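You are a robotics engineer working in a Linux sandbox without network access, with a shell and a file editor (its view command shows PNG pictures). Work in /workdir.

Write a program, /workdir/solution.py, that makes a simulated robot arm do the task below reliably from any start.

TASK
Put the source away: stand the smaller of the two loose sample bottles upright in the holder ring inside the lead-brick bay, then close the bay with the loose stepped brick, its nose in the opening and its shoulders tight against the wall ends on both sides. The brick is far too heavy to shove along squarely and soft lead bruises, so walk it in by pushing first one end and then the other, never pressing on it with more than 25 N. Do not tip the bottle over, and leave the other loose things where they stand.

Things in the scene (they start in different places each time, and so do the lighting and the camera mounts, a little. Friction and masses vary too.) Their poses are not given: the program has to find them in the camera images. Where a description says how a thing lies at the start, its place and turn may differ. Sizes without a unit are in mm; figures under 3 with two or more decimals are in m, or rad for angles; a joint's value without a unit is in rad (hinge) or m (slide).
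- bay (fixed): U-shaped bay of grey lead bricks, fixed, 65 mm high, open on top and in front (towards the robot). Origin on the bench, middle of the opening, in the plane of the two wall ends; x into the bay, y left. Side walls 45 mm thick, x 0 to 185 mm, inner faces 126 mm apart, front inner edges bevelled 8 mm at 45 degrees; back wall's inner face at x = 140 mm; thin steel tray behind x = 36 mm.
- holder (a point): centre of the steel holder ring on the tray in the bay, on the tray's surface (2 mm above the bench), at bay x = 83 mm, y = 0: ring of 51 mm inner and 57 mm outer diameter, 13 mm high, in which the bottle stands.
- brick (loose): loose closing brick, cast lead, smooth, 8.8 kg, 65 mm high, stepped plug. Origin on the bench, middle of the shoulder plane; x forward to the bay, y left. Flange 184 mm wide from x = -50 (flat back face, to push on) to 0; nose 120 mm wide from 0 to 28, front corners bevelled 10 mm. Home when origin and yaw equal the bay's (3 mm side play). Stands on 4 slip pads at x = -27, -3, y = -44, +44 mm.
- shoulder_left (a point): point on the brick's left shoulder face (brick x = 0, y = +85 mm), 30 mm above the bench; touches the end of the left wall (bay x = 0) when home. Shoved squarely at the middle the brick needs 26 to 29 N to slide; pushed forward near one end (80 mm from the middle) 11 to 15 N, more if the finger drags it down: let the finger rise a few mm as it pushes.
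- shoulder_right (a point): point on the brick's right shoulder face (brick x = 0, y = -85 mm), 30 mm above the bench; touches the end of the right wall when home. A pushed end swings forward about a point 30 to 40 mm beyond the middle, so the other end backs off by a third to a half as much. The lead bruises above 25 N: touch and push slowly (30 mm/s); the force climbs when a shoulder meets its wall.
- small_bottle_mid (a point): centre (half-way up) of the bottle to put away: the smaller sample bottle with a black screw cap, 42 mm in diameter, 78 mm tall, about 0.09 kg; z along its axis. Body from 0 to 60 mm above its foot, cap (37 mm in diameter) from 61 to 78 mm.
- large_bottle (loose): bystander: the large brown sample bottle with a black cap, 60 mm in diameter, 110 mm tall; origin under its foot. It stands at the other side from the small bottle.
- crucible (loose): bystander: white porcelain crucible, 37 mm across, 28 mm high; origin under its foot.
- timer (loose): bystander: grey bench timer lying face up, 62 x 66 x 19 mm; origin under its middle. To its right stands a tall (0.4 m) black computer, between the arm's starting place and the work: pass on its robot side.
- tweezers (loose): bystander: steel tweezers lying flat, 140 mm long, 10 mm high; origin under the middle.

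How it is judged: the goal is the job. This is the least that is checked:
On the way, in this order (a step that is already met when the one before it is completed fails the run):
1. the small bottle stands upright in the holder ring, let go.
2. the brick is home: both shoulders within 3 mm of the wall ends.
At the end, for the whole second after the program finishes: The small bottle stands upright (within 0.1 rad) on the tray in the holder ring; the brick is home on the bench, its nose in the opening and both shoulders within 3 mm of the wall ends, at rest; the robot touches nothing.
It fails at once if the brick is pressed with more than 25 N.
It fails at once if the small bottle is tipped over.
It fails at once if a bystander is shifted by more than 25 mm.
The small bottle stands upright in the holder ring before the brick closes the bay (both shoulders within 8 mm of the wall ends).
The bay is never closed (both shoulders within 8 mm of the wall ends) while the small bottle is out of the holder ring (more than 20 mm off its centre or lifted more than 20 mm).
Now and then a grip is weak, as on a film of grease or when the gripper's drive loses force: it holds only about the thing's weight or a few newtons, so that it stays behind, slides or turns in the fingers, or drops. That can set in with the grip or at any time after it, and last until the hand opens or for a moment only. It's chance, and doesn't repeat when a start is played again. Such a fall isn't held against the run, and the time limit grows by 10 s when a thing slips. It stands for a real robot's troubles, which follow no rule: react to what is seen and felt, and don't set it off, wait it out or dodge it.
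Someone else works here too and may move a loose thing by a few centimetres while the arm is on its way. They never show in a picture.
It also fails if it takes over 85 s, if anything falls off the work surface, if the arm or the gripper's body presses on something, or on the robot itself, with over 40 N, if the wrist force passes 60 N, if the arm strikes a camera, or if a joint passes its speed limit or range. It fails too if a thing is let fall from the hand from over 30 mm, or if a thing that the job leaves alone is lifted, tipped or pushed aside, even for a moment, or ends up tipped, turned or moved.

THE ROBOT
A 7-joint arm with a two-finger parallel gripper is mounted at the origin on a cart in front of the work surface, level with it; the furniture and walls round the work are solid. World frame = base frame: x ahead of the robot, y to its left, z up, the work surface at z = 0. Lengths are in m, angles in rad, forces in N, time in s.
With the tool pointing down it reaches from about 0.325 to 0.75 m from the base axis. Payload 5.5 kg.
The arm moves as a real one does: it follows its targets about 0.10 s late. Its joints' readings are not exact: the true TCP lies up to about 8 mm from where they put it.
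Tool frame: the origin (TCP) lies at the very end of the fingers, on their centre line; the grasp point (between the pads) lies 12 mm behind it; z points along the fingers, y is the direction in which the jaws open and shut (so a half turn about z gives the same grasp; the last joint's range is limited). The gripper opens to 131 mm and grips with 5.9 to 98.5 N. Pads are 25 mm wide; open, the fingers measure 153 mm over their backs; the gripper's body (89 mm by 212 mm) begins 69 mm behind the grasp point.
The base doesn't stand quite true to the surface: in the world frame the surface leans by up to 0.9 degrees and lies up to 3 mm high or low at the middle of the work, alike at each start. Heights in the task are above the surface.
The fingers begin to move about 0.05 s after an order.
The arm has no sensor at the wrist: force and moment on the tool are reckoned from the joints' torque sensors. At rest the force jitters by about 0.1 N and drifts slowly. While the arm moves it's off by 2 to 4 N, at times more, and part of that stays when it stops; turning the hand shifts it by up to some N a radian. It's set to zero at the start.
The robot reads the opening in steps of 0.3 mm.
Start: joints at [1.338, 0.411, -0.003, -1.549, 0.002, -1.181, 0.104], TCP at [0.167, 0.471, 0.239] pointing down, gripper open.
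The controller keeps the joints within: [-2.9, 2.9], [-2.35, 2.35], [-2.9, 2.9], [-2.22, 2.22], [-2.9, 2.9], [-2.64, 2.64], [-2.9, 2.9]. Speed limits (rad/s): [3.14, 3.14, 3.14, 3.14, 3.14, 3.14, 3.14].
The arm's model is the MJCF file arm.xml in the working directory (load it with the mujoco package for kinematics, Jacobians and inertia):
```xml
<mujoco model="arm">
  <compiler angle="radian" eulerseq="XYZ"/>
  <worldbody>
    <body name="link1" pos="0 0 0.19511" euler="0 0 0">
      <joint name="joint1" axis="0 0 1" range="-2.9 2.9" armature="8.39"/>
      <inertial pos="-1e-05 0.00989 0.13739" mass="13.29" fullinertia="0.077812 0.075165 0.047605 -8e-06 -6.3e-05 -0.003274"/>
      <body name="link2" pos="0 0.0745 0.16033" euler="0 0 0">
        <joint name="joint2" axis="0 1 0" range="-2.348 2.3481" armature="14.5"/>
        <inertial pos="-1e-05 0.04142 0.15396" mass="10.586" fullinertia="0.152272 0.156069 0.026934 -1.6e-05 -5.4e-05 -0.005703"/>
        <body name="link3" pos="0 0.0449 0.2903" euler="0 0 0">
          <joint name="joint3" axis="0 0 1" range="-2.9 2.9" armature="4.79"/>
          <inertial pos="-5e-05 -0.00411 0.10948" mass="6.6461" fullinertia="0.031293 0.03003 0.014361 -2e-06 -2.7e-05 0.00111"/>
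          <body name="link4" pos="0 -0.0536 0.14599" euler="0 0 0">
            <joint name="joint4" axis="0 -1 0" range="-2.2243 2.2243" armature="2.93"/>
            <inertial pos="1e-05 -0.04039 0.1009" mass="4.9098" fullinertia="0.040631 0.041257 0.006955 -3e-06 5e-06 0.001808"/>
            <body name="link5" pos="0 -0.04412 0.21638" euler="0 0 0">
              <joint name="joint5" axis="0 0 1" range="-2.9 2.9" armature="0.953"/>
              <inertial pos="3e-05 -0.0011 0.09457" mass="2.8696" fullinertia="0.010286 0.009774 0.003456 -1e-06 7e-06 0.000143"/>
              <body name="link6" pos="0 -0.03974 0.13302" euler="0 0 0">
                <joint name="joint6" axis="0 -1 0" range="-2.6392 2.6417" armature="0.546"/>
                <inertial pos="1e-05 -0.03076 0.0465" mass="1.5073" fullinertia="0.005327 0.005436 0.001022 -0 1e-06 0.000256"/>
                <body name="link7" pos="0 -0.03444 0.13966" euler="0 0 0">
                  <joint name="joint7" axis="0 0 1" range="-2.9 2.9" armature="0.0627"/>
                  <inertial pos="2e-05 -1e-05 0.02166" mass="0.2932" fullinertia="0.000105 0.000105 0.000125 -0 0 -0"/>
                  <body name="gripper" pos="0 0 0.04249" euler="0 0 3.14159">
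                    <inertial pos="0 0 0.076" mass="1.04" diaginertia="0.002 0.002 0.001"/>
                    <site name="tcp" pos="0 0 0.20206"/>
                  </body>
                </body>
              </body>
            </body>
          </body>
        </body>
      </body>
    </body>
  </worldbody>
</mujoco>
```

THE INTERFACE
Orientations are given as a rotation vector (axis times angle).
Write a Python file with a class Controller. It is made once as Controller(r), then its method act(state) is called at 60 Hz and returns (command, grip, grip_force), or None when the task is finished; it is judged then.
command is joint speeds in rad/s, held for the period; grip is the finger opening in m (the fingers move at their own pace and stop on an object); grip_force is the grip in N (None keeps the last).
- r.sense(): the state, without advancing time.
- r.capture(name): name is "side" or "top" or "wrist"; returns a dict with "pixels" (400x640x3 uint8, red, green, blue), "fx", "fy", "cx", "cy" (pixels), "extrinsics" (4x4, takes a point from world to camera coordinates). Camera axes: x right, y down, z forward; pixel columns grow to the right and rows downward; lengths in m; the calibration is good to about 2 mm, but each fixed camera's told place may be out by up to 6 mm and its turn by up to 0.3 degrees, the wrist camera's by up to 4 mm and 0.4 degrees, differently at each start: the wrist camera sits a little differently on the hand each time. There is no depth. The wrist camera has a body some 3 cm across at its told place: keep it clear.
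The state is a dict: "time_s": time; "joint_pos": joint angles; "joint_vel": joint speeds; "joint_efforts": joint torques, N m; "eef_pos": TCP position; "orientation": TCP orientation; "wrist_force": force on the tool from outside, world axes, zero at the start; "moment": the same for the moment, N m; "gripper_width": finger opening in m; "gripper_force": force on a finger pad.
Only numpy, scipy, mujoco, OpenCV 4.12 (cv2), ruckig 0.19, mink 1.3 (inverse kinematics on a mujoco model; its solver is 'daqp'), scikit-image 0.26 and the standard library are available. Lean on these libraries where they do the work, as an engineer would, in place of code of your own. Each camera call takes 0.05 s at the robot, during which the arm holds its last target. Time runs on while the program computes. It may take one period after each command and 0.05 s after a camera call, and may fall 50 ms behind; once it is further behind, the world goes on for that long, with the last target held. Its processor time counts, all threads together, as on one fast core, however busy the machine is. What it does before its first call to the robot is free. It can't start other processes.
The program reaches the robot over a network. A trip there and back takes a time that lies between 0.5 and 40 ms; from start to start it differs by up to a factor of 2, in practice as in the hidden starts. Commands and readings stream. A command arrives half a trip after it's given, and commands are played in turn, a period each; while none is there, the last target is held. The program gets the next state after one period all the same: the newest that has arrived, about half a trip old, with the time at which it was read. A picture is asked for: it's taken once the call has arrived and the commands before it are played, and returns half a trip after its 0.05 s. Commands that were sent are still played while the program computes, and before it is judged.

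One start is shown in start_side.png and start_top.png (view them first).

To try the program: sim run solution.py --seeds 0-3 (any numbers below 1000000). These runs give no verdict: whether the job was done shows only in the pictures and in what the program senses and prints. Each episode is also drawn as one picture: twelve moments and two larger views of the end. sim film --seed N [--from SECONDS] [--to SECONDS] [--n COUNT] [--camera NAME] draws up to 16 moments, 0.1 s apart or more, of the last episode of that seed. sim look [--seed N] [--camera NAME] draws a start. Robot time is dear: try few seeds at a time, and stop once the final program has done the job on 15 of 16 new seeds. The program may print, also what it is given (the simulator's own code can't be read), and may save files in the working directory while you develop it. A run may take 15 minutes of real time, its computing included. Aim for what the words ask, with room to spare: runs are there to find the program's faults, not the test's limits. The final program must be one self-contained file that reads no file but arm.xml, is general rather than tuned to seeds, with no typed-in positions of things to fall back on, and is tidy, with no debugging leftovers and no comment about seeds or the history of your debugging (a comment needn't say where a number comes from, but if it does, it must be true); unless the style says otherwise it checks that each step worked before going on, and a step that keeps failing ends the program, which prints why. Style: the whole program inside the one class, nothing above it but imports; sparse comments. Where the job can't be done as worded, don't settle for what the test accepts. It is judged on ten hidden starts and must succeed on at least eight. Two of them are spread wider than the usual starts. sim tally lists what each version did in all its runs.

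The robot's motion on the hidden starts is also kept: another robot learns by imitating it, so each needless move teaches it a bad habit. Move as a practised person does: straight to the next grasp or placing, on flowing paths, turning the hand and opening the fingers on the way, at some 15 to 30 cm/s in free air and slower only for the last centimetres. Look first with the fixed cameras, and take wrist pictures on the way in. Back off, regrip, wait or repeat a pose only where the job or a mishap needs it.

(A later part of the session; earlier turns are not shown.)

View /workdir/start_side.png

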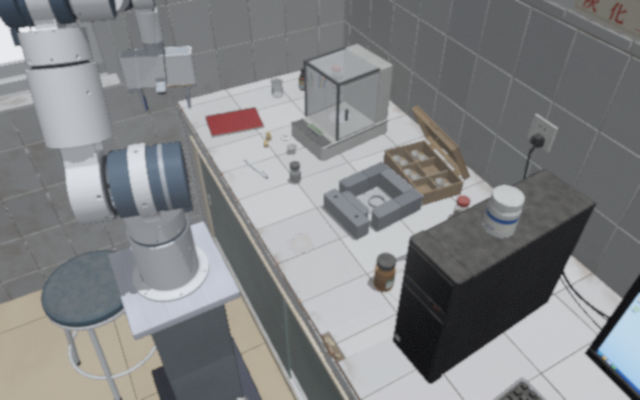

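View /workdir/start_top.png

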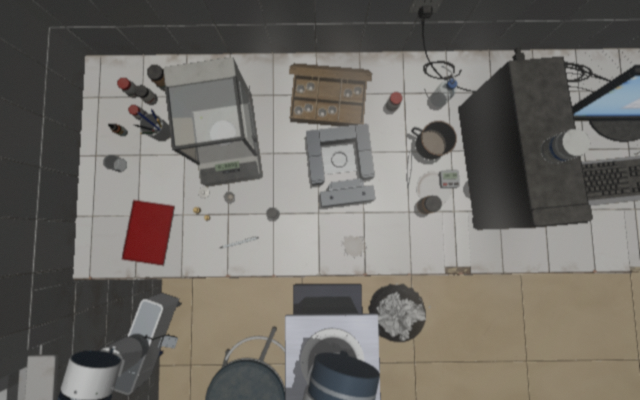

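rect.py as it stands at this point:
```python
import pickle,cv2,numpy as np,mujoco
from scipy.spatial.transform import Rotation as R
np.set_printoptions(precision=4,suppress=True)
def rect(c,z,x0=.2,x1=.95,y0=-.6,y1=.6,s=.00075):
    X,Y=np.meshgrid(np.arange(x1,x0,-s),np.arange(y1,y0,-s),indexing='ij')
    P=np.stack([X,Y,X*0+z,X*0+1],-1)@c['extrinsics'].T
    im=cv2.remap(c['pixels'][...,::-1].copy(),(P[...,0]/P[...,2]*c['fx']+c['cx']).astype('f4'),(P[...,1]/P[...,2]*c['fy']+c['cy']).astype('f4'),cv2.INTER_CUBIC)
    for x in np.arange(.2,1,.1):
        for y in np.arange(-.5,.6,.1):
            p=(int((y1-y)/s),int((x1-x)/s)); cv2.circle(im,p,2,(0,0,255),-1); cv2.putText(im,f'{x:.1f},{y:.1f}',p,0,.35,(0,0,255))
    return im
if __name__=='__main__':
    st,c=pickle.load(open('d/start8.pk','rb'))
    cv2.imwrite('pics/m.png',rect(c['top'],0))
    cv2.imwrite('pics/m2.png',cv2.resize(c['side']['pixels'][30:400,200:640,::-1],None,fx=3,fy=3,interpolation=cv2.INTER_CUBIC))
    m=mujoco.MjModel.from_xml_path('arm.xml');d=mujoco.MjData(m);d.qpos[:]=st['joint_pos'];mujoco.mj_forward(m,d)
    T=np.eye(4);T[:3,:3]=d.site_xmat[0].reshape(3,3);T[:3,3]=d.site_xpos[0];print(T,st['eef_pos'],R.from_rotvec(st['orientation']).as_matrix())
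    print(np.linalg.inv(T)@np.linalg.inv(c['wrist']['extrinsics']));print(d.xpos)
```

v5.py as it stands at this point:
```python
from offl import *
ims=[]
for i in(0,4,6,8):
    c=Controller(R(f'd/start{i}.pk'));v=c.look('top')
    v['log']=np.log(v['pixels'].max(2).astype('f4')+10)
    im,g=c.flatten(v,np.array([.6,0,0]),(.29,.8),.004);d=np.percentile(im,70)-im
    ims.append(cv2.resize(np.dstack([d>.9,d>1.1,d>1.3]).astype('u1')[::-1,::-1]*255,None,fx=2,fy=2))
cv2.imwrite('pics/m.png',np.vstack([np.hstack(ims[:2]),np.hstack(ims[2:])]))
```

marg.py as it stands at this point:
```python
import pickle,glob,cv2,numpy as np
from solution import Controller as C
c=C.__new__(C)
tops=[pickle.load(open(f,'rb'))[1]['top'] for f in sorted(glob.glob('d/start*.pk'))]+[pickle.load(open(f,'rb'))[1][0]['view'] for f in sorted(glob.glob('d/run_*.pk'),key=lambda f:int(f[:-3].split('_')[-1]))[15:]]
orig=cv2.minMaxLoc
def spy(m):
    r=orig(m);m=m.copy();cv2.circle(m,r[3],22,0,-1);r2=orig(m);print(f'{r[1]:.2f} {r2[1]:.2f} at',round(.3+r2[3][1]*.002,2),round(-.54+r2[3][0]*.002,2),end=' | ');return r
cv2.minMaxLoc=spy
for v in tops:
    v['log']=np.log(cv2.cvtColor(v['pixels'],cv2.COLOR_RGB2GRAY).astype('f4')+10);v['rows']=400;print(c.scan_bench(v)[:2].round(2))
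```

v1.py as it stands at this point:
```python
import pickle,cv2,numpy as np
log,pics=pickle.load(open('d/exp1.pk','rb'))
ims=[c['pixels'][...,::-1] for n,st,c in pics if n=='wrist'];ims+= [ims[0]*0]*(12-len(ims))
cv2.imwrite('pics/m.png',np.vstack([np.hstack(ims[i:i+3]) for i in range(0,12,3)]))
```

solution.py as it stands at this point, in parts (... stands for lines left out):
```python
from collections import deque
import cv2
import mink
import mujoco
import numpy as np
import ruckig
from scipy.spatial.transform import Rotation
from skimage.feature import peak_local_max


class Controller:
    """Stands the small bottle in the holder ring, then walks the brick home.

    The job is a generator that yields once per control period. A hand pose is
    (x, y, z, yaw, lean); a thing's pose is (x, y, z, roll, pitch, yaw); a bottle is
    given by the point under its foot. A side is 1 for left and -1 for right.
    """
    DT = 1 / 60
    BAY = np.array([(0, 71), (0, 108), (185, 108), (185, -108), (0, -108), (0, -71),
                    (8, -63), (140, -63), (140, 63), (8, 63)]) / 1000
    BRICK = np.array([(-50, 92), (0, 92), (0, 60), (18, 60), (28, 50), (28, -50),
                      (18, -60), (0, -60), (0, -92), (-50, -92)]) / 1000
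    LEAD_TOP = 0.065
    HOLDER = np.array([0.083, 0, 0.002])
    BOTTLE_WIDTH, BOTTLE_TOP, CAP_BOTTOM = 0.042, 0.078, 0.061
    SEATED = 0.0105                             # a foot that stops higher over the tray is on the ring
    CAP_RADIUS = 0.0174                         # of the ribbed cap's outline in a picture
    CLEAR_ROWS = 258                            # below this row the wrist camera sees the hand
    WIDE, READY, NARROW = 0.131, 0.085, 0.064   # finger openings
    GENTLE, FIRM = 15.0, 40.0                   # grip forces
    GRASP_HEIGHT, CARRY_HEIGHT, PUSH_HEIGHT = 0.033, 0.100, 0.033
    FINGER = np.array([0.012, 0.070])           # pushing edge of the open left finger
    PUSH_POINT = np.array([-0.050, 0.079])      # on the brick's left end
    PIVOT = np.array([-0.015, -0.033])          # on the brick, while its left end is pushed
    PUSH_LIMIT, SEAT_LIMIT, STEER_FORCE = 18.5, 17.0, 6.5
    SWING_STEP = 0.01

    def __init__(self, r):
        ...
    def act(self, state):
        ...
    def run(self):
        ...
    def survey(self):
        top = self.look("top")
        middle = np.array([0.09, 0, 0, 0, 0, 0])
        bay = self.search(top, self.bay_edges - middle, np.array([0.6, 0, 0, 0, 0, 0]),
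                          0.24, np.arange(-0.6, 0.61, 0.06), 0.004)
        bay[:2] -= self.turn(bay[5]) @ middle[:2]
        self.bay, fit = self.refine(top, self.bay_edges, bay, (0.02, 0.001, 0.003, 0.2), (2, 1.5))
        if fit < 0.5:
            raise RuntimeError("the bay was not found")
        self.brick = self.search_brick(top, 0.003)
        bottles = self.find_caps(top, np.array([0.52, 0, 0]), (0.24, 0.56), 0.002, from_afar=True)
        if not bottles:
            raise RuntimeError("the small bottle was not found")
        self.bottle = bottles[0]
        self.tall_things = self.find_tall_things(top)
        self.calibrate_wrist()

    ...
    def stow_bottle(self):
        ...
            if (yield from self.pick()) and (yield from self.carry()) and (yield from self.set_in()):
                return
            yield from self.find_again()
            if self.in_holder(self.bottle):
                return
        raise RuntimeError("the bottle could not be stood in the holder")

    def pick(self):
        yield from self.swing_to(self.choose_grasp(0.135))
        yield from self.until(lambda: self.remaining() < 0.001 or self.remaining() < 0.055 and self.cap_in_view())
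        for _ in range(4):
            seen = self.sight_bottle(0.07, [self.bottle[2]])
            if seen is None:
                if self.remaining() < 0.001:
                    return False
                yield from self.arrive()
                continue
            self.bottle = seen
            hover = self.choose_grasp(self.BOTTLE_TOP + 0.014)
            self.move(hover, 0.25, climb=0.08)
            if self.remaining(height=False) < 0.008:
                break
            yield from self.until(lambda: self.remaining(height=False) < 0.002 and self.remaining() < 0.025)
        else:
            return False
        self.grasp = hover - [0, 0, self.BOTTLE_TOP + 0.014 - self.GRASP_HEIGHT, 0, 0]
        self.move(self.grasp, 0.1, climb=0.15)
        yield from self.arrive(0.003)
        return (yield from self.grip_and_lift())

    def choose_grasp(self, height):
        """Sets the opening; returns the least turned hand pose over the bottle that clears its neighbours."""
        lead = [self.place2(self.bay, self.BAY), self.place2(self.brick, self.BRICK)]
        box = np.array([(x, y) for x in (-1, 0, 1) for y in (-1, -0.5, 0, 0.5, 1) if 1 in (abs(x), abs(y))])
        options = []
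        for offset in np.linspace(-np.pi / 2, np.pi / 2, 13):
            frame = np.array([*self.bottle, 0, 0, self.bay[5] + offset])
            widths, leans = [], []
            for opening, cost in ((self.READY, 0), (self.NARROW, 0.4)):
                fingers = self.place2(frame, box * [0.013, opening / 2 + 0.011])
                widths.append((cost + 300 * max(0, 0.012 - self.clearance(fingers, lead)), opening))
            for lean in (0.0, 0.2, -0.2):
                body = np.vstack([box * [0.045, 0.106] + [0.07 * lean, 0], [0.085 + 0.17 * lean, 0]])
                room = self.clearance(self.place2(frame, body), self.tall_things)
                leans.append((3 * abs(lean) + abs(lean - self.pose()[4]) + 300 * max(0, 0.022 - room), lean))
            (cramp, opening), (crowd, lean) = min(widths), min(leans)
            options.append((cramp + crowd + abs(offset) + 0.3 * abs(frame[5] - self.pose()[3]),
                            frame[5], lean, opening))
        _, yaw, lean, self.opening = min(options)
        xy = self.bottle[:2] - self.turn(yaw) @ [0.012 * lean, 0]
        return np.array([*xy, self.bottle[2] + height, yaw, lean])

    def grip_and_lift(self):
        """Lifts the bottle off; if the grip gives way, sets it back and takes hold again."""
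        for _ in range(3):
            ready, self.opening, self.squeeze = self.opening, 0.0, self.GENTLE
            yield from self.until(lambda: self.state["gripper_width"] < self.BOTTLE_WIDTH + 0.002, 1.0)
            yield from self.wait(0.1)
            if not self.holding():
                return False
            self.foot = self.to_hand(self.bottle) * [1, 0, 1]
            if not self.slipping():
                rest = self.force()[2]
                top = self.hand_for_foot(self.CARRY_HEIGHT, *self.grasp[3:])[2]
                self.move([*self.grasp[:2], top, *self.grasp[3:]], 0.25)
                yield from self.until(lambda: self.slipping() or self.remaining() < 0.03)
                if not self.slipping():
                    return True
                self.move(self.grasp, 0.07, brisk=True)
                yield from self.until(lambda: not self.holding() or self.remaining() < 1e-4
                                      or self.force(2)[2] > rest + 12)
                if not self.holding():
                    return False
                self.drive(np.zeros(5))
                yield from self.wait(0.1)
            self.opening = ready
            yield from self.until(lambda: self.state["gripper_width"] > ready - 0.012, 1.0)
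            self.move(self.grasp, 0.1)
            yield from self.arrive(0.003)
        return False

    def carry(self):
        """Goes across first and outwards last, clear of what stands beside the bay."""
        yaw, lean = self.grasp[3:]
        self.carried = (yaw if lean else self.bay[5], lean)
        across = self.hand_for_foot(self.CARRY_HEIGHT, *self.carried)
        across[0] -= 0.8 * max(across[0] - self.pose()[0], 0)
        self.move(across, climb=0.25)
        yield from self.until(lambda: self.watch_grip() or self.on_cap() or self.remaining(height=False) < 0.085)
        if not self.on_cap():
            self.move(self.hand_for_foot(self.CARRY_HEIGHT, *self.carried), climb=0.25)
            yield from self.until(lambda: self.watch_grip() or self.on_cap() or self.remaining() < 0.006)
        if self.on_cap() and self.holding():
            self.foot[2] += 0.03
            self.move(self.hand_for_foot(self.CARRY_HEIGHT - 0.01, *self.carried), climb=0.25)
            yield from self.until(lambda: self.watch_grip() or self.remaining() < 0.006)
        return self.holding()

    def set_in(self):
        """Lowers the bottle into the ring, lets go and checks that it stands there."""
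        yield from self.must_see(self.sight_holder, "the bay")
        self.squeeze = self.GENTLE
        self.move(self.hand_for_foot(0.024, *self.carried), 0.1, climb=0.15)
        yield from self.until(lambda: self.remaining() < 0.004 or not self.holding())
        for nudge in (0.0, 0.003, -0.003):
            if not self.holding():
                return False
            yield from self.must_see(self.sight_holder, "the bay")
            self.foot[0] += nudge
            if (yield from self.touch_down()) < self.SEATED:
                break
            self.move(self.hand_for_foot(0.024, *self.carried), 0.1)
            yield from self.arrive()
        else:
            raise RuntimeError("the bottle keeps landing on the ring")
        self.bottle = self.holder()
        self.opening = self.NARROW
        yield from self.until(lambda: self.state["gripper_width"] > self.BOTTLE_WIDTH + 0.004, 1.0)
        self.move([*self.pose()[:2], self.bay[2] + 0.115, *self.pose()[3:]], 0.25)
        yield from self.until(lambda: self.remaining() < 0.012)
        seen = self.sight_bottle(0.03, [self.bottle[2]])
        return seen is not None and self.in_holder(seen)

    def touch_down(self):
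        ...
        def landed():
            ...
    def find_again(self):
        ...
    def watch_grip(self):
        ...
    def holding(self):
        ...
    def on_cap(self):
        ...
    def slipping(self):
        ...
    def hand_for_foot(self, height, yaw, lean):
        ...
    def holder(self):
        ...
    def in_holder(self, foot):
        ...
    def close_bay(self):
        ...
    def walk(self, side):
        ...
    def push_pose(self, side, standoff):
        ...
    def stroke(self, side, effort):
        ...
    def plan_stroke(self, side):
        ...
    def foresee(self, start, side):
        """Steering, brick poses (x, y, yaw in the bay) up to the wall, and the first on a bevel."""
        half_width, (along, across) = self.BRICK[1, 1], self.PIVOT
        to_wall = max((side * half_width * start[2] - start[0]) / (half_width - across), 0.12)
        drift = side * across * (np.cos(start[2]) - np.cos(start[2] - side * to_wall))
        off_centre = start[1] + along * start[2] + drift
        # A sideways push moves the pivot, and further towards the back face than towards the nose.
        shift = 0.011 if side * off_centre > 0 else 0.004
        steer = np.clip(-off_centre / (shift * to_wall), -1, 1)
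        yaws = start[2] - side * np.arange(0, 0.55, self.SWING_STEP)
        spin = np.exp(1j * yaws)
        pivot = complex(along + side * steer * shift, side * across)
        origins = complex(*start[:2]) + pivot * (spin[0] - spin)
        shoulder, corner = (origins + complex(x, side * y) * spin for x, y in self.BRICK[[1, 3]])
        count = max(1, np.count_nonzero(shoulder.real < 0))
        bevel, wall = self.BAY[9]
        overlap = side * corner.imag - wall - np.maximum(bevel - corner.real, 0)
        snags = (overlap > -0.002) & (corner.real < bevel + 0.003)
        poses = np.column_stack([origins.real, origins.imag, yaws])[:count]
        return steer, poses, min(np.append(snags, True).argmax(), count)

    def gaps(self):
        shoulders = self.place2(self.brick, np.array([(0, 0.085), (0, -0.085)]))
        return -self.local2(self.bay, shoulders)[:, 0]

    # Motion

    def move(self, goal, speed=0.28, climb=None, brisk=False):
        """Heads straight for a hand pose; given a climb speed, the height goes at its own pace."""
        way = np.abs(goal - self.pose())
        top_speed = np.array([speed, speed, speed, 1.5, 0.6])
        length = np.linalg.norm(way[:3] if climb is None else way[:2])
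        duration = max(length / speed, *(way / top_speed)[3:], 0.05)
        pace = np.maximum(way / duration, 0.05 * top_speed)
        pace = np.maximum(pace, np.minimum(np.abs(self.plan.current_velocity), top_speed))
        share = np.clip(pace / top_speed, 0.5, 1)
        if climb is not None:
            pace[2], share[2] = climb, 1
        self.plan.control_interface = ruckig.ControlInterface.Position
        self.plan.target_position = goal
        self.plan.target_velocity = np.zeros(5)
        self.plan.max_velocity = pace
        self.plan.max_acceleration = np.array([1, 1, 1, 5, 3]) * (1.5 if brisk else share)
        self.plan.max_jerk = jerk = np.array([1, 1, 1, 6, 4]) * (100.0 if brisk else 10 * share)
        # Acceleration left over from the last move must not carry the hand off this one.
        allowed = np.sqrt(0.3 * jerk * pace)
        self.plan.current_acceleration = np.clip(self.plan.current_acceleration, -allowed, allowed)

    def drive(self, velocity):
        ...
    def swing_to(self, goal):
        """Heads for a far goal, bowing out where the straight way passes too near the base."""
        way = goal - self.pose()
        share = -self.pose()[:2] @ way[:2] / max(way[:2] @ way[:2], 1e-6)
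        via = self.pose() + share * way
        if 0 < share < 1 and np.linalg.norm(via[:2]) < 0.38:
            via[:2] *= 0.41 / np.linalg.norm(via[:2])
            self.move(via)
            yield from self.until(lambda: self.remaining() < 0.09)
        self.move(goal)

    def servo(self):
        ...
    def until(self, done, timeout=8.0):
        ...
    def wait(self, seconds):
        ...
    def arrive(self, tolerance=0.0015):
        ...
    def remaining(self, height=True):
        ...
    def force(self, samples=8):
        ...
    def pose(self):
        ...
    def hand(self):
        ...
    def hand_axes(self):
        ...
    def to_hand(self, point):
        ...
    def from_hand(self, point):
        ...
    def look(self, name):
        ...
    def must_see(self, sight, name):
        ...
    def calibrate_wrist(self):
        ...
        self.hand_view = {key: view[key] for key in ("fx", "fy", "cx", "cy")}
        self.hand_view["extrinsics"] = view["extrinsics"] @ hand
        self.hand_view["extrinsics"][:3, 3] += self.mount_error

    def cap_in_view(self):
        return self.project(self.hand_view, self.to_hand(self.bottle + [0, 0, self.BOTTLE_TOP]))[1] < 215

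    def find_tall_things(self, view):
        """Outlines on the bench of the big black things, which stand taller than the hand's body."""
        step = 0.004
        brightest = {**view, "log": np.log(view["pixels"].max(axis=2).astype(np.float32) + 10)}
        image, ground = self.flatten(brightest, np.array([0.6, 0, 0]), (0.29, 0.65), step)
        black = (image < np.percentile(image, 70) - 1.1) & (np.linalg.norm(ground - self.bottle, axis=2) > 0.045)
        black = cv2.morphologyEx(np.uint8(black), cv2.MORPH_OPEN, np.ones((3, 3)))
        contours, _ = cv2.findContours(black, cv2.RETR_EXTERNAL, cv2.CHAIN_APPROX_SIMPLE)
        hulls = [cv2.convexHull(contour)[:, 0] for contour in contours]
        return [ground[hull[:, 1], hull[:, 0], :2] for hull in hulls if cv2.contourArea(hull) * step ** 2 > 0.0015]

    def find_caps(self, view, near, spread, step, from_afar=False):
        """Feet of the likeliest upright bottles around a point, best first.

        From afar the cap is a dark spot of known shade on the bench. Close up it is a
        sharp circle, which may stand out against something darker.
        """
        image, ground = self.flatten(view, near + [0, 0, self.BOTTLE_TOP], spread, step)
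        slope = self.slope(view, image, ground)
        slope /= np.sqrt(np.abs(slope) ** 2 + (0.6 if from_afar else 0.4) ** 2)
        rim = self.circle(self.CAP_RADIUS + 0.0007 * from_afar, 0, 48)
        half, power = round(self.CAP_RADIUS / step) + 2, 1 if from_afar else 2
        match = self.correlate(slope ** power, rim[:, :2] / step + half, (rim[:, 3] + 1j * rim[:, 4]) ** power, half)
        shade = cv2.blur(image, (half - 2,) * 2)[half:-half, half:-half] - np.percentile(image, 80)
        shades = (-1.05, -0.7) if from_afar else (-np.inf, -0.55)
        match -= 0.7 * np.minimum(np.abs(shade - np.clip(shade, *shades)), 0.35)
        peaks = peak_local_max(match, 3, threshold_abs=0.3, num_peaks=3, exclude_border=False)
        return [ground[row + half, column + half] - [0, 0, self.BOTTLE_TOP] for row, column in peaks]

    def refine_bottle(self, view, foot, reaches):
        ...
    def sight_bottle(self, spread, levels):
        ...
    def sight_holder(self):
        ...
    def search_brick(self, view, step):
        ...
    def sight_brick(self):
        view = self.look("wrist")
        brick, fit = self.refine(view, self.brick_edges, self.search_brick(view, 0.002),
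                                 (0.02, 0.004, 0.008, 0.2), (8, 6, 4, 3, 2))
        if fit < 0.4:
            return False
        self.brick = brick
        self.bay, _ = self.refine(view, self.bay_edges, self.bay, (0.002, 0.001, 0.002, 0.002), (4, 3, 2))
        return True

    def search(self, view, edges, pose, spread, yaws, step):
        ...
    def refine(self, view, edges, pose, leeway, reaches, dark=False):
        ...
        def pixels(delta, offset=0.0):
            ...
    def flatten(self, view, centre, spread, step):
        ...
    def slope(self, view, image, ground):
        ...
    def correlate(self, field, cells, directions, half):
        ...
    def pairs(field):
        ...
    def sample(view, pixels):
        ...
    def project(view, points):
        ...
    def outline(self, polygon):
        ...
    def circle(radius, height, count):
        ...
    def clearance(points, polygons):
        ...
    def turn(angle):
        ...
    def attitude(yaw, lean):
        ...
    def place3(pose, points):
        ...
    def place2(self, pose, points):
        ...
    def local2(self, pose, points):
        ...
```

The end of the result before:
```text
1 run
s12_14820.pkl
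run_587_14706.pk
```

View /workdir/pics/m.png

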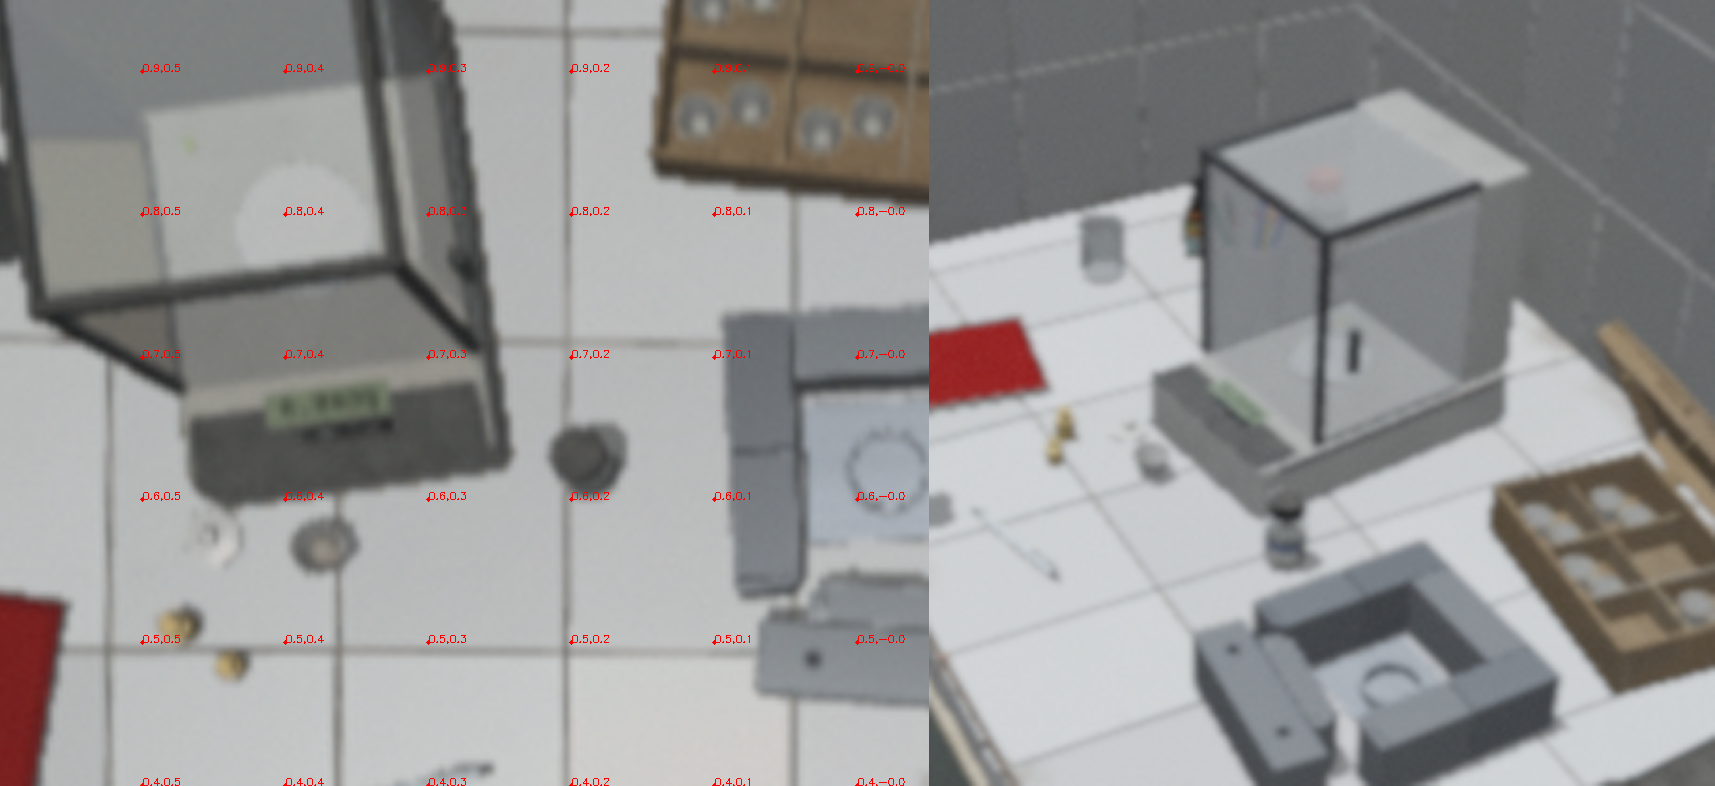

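```bash
cd /workdir; export OMP_NUM_THREADS=1; python - <<'E'
s=open('solution.py').read()
def rep(a,b):
    global s
    assert s.count(a)==1,(s.count(a),a);s=s.replace(a,b)
a=s.index("    def choose_grasp(self");b=s.index("    def grip_and_lift(self")
s=s[:a]+'''    def choose_grasp(self, height):
        """The least turned hand pose over the bottle that clears its neighbours."""
        box = np.array([(x, y) for x in (-1, 0, 1) for y in (-1, -0.5, 0, 0.5, 1) if 1 in (abs(x), abs(y))])
        yaw_now, lean_now = self.pose()[3:]

        def lack(points, things, margin):
            return np.clip(margin - self.clearance(points, things), 0, 0.06)

        options = []
        for offset in np.linspace(-np.pi / 2, np.pi / 2, 13):
            frame = np.array([*self.bottle, 0, 0, self.bay[5] + offset])
            fingers = self.place2(frame, box * [0.013, self.NARROW / 2 + 0.011])
            cost = (abs(offset) + 0.2 * abs(frame[5] - yaw_now) + 300 * lack(fingers, self.lead(), 0.012)
                    + 200 * lack(fingers, self.bulky_things, 0.012))
            for lean in (0.0, 0.2, -0.2):
                camera = [0.085 + 0.17 * lean, 0]
                body = self.place2(frame, np.vstack([box * [0.045, 0.106] + [0.07 * lean, 0], camera]))
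                crowding = 300 * lack(body, self.tall_things, 0.022) + 80 * lack(body, self.bulky_things, 0.005)
                options.append((cost + crowding + 3 * abs(lean) + abs(lean - lean_now), frame[5], lean))
        _, yaw, lean = min(options)
        xy = self.bottle[:2] - self.turn(yaw) @ [0.012 * lean, 0]
        return np.array([*xy, self.bottle[2] + height, yaw, lean])

    def lead(self):
        return [self.place2(self.bay, self.BAY), self.place2(self.brick, self.BRICK)]

'''+s[b:]
rep('''    def pick(self):
''','''    def pick(self):
        self.opening = self.READY
''')
rep('''        self.move(self.grasp, 0.1, climb=0.15)
''','''        self.opening = self.NARROW
        self.move(self.grasp, 0.1, climb=0.15)
''')
rep("ready, self.opening, self.squeeze = self.opening, 0.0, self.GENTLE","self.opening, self.squeeze = 0.0, self.GENTLE")
rep('''            self.opening = ready
            yield from self.until(lambda: self.state["gripper_width"] > ready - 0.012, 1.0)''','''            self.opening = self.NARROW
            yield from self.until(lambda: self.state["gripper_width"] > self.NARROW - 0.01, 1.0)''')
rep('''        yaw, lean = self.grasp[3:]
        self.carried = (yaw if lean else self.bay[5], lean)
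''','''        # The hand turns square to the bay, unless its lean would then put the wrist out of reach.
        for yaw in np.linspace(self.bay[5], self.grasp[3], 7):
            if np.linalg.norm(self.holder()[:2] + self.turn(yaw) @ [0.38 * self.grasp[4], 0]) < 0.75:
                break
        self.carried = (yaw, self.grasp[4])
''')
rep("GRASP_HEIGHT, CARRY_HEIGHT, PUSH_HEIGHT = 0.033,","GRASP_HEIGHT, CARRY_HEIGHT, PUSH_HEIGHT = 0.036,")
rep("self.foot[2] += 0.03\n","self.foot[2] += 0.027\n")
a=s.index("    def find_tall_things(self");b=s.index("    def find_caps(self")
s=s[:a]+'''    def find_things(self, view, shade, width, area):
        """Outlines on the bench of what is darker, wider and larger than given, bar bottle and lead."""
        step = 0.004
        brightest = {**view, "log": np.log(view["pixels"].max(axis=2).astype(np.float32) + 10)}
        image, ground = self.flatten(brightest, np.array([0.6, 0, 0]), (0.29, 0.65), step)
        dark = image < np.percentile(image, 70) + shade
        dark = np.uint8(dark & (np.linalg.norm(ground - self.bottle, axis=2) > 0.045))
        for polygon in self.lead():
            cells = np.int32((polygon - ground[0, 0, :2])[:, ::-1] / step)
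            cv2.fillConvexPoly(dark, cv2.convexHull(cells), 0)
        dark = cv2.morphologyEx(dark, cv2.MORPH_OPEN, np.ones((round(width / step),) * 2))
        contours, _ = cv2.findContours(dark, cv2.RETR_EXTERNAL, cv2.CHAIN_APPROX_SIMPLE)
        return [ground[contour[:, 0, 1], contour[:, 0, 0], :2] for contour in contours
                if cv2.contourArea(contour) * step ** 2 > area]

'''+s[b:]
rep('''        self.tall_things = self.find_tall_things(top)
''','''        # Black things are the computer and a tall mug. Grey ones, like the balance, may be shadows too.
        self.tall_things = self.find_things(top, -1.1, 0.012, 0.0008)
        self.bulky_things = self.find_things(top, -0.25, 0.012, 0.012)
''')
rep('''        self.bay, _ = self.refine(view, self.bay_edges, self.bay, (0.002, 0.001, 0.002, 0.002), (4, 3, 2))
''','''        self.bay[2] = brick[2] - 0.001
        self.bay, _ = self.refine(view, self.bay_edges, self.bay, (0.002, 0.001, 0.003, 0.002), (6, 4, 3, 2))
''')
rep('''def move(self, goal, speed=0.28, climb=None, brisk=False):
        """Heads straight for a hand pose; given a climb speed, the height goes at its own pace."""
        way = np.abs(goal - self.pose())
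''','''def move(self, goal, speed=0.28, climb=None, brisk=False, turn_early=False):
        """Heads straight for a hand pose; given a climb speed, the height goes at its own pace."""
        way = np.abs(goal - self.pose())
        way[3:] *= 1.3 if turn_early else 1
''')
rep('''            yield from self.until(lambda: self.remaining() < 0.09)
        self.move(goal)''','''            yield from self.until(lambda: self.remaining() < 0.09)
        self.move(goal, turn_early=True)''')
rep("snags = (overlap > -0.002) & (corner.real < bevel + 0.003)","snags = (overlap > -MM[0]) & (corner.real < bevel + MM[1])")
rep("class Controller:","import os\nMM=eval(os.environ.get('MM','(.002,.003)'))\nclass Controller:")
open('solution.py','w').write(s)
E
cat > obs.py <<'E'
import pickle,numpy as np,cv2,glob,time
from solution import Controller
from rect import rect
class R:
    def __init__(s,f,top=None):
        s.st,s.c=pickle.load(open(f,'rb'))
        if top: s.c['top']=top
    def sense(s): return s.st
    def capture(s,n): return s.c[n]
rs=[R(f'd/start{i}.pk') for i in range(13)]+[R('d/start0.pk',pickle.load(open(f,'rb'))[1][0]['view']) for f in glob.glob('d/run_*.pk') if int(f[:-3].split('_')[-1])>12300][:11]
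ims=[]
for r in rs:
    c=Controller(r);c.survey();t=time.time();g=c.choose_grasp(.1);t=time.time()-t;s=.0026
    im=rect(r.c['top'],0,.3,.9,-.6,.6,s);px=lambda p:np.int32(np.c_[(.6-p[:,1])/s,(.9-p[:,0])/s])
    cv2.polylines(im,[px(p) for p in c.bulky_things],True,(0,255,0));cv2.polylines(im,[px(p) for p in c.tall_things],True,(255,0,255))
    fr=np.r_[c.bottle,0,0,g[3]];cv2.polylines(im,[px(c.place2(fr,np.array([(-.045,.106),(.045,.106),(.085+.1*g[4],0),(.045,-.106),(-.045,-.106)])+[.07*g[4],0]))],True,(255,0,0))
    cv2.putText(im,f'{g[3]-c.bay[5]:.2f} {g[4]} {t:.3f}',(150,220),0,.6,(0,0,0),2);ims.append(im)
cv2.imwrite('pics/m.png',np.vstack([np.hstack(ims[i:i+4]) for i in range(0,24,4)]))
E
python obs.py; for m in .002,.003 .0015,.003 .0015,.002 .001,.002 .001,.003; do echo $m; MM=$m python local.py 200 1; MM=$m python local.py 200 1.5; done
```

View /workdir/pics/m.png

```text
.002,.003
ok 1.0 time 16.601499999999998 n 6.605 peak [18.5 18.8 19.3] gap [0.6 1.  1.5]
ok 0.995 time 17.9495 n 7.24 peak [18.5  18.81 21.4 ] gap [ 0.6  1.  16.9]
.0015,.003
ok 1.0 time 15.982999999999999 n 6.025 peak [18.6 18.8 19.1] gap [0.6 1.  1.7]
ok 0.995 time 17.355999999999998 n 6.74 peak [18.5 18.9 21.4] gap [ 0.6  0.9 16.9]
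.0015,.002
ok 1.0 time 15.927999999999997 n 5.99 peak [18.6 18.8 19.1] gap [0.6  0.91 1.7 ]
ok 0.995 time 17.186999999999998 n 6.635 peak [18.5 18.9 21.4] gap [ 0.7  0.9 16.9]
.001,.002
ok 1.0 time 15.767000000000001 n 5.915 peak [18.5 18.8 19.1] gap [0.6 0.9 1.2]
ok 0.99 time 17.024 n 6.49 peak [18.5 18.8 22.1] gap [ 0.6  1.  17.1]
.001,.003
ok 1.0 time 15.806500000000002 n 5.94 peak [18.6 18.8 19.1] gap [0.6 0.9 1.2]
ok 0.99 time 17.111 n 6.555 peak [18.5  18.81 22.1 ] gap [ 0.6  1.  17.1]
```

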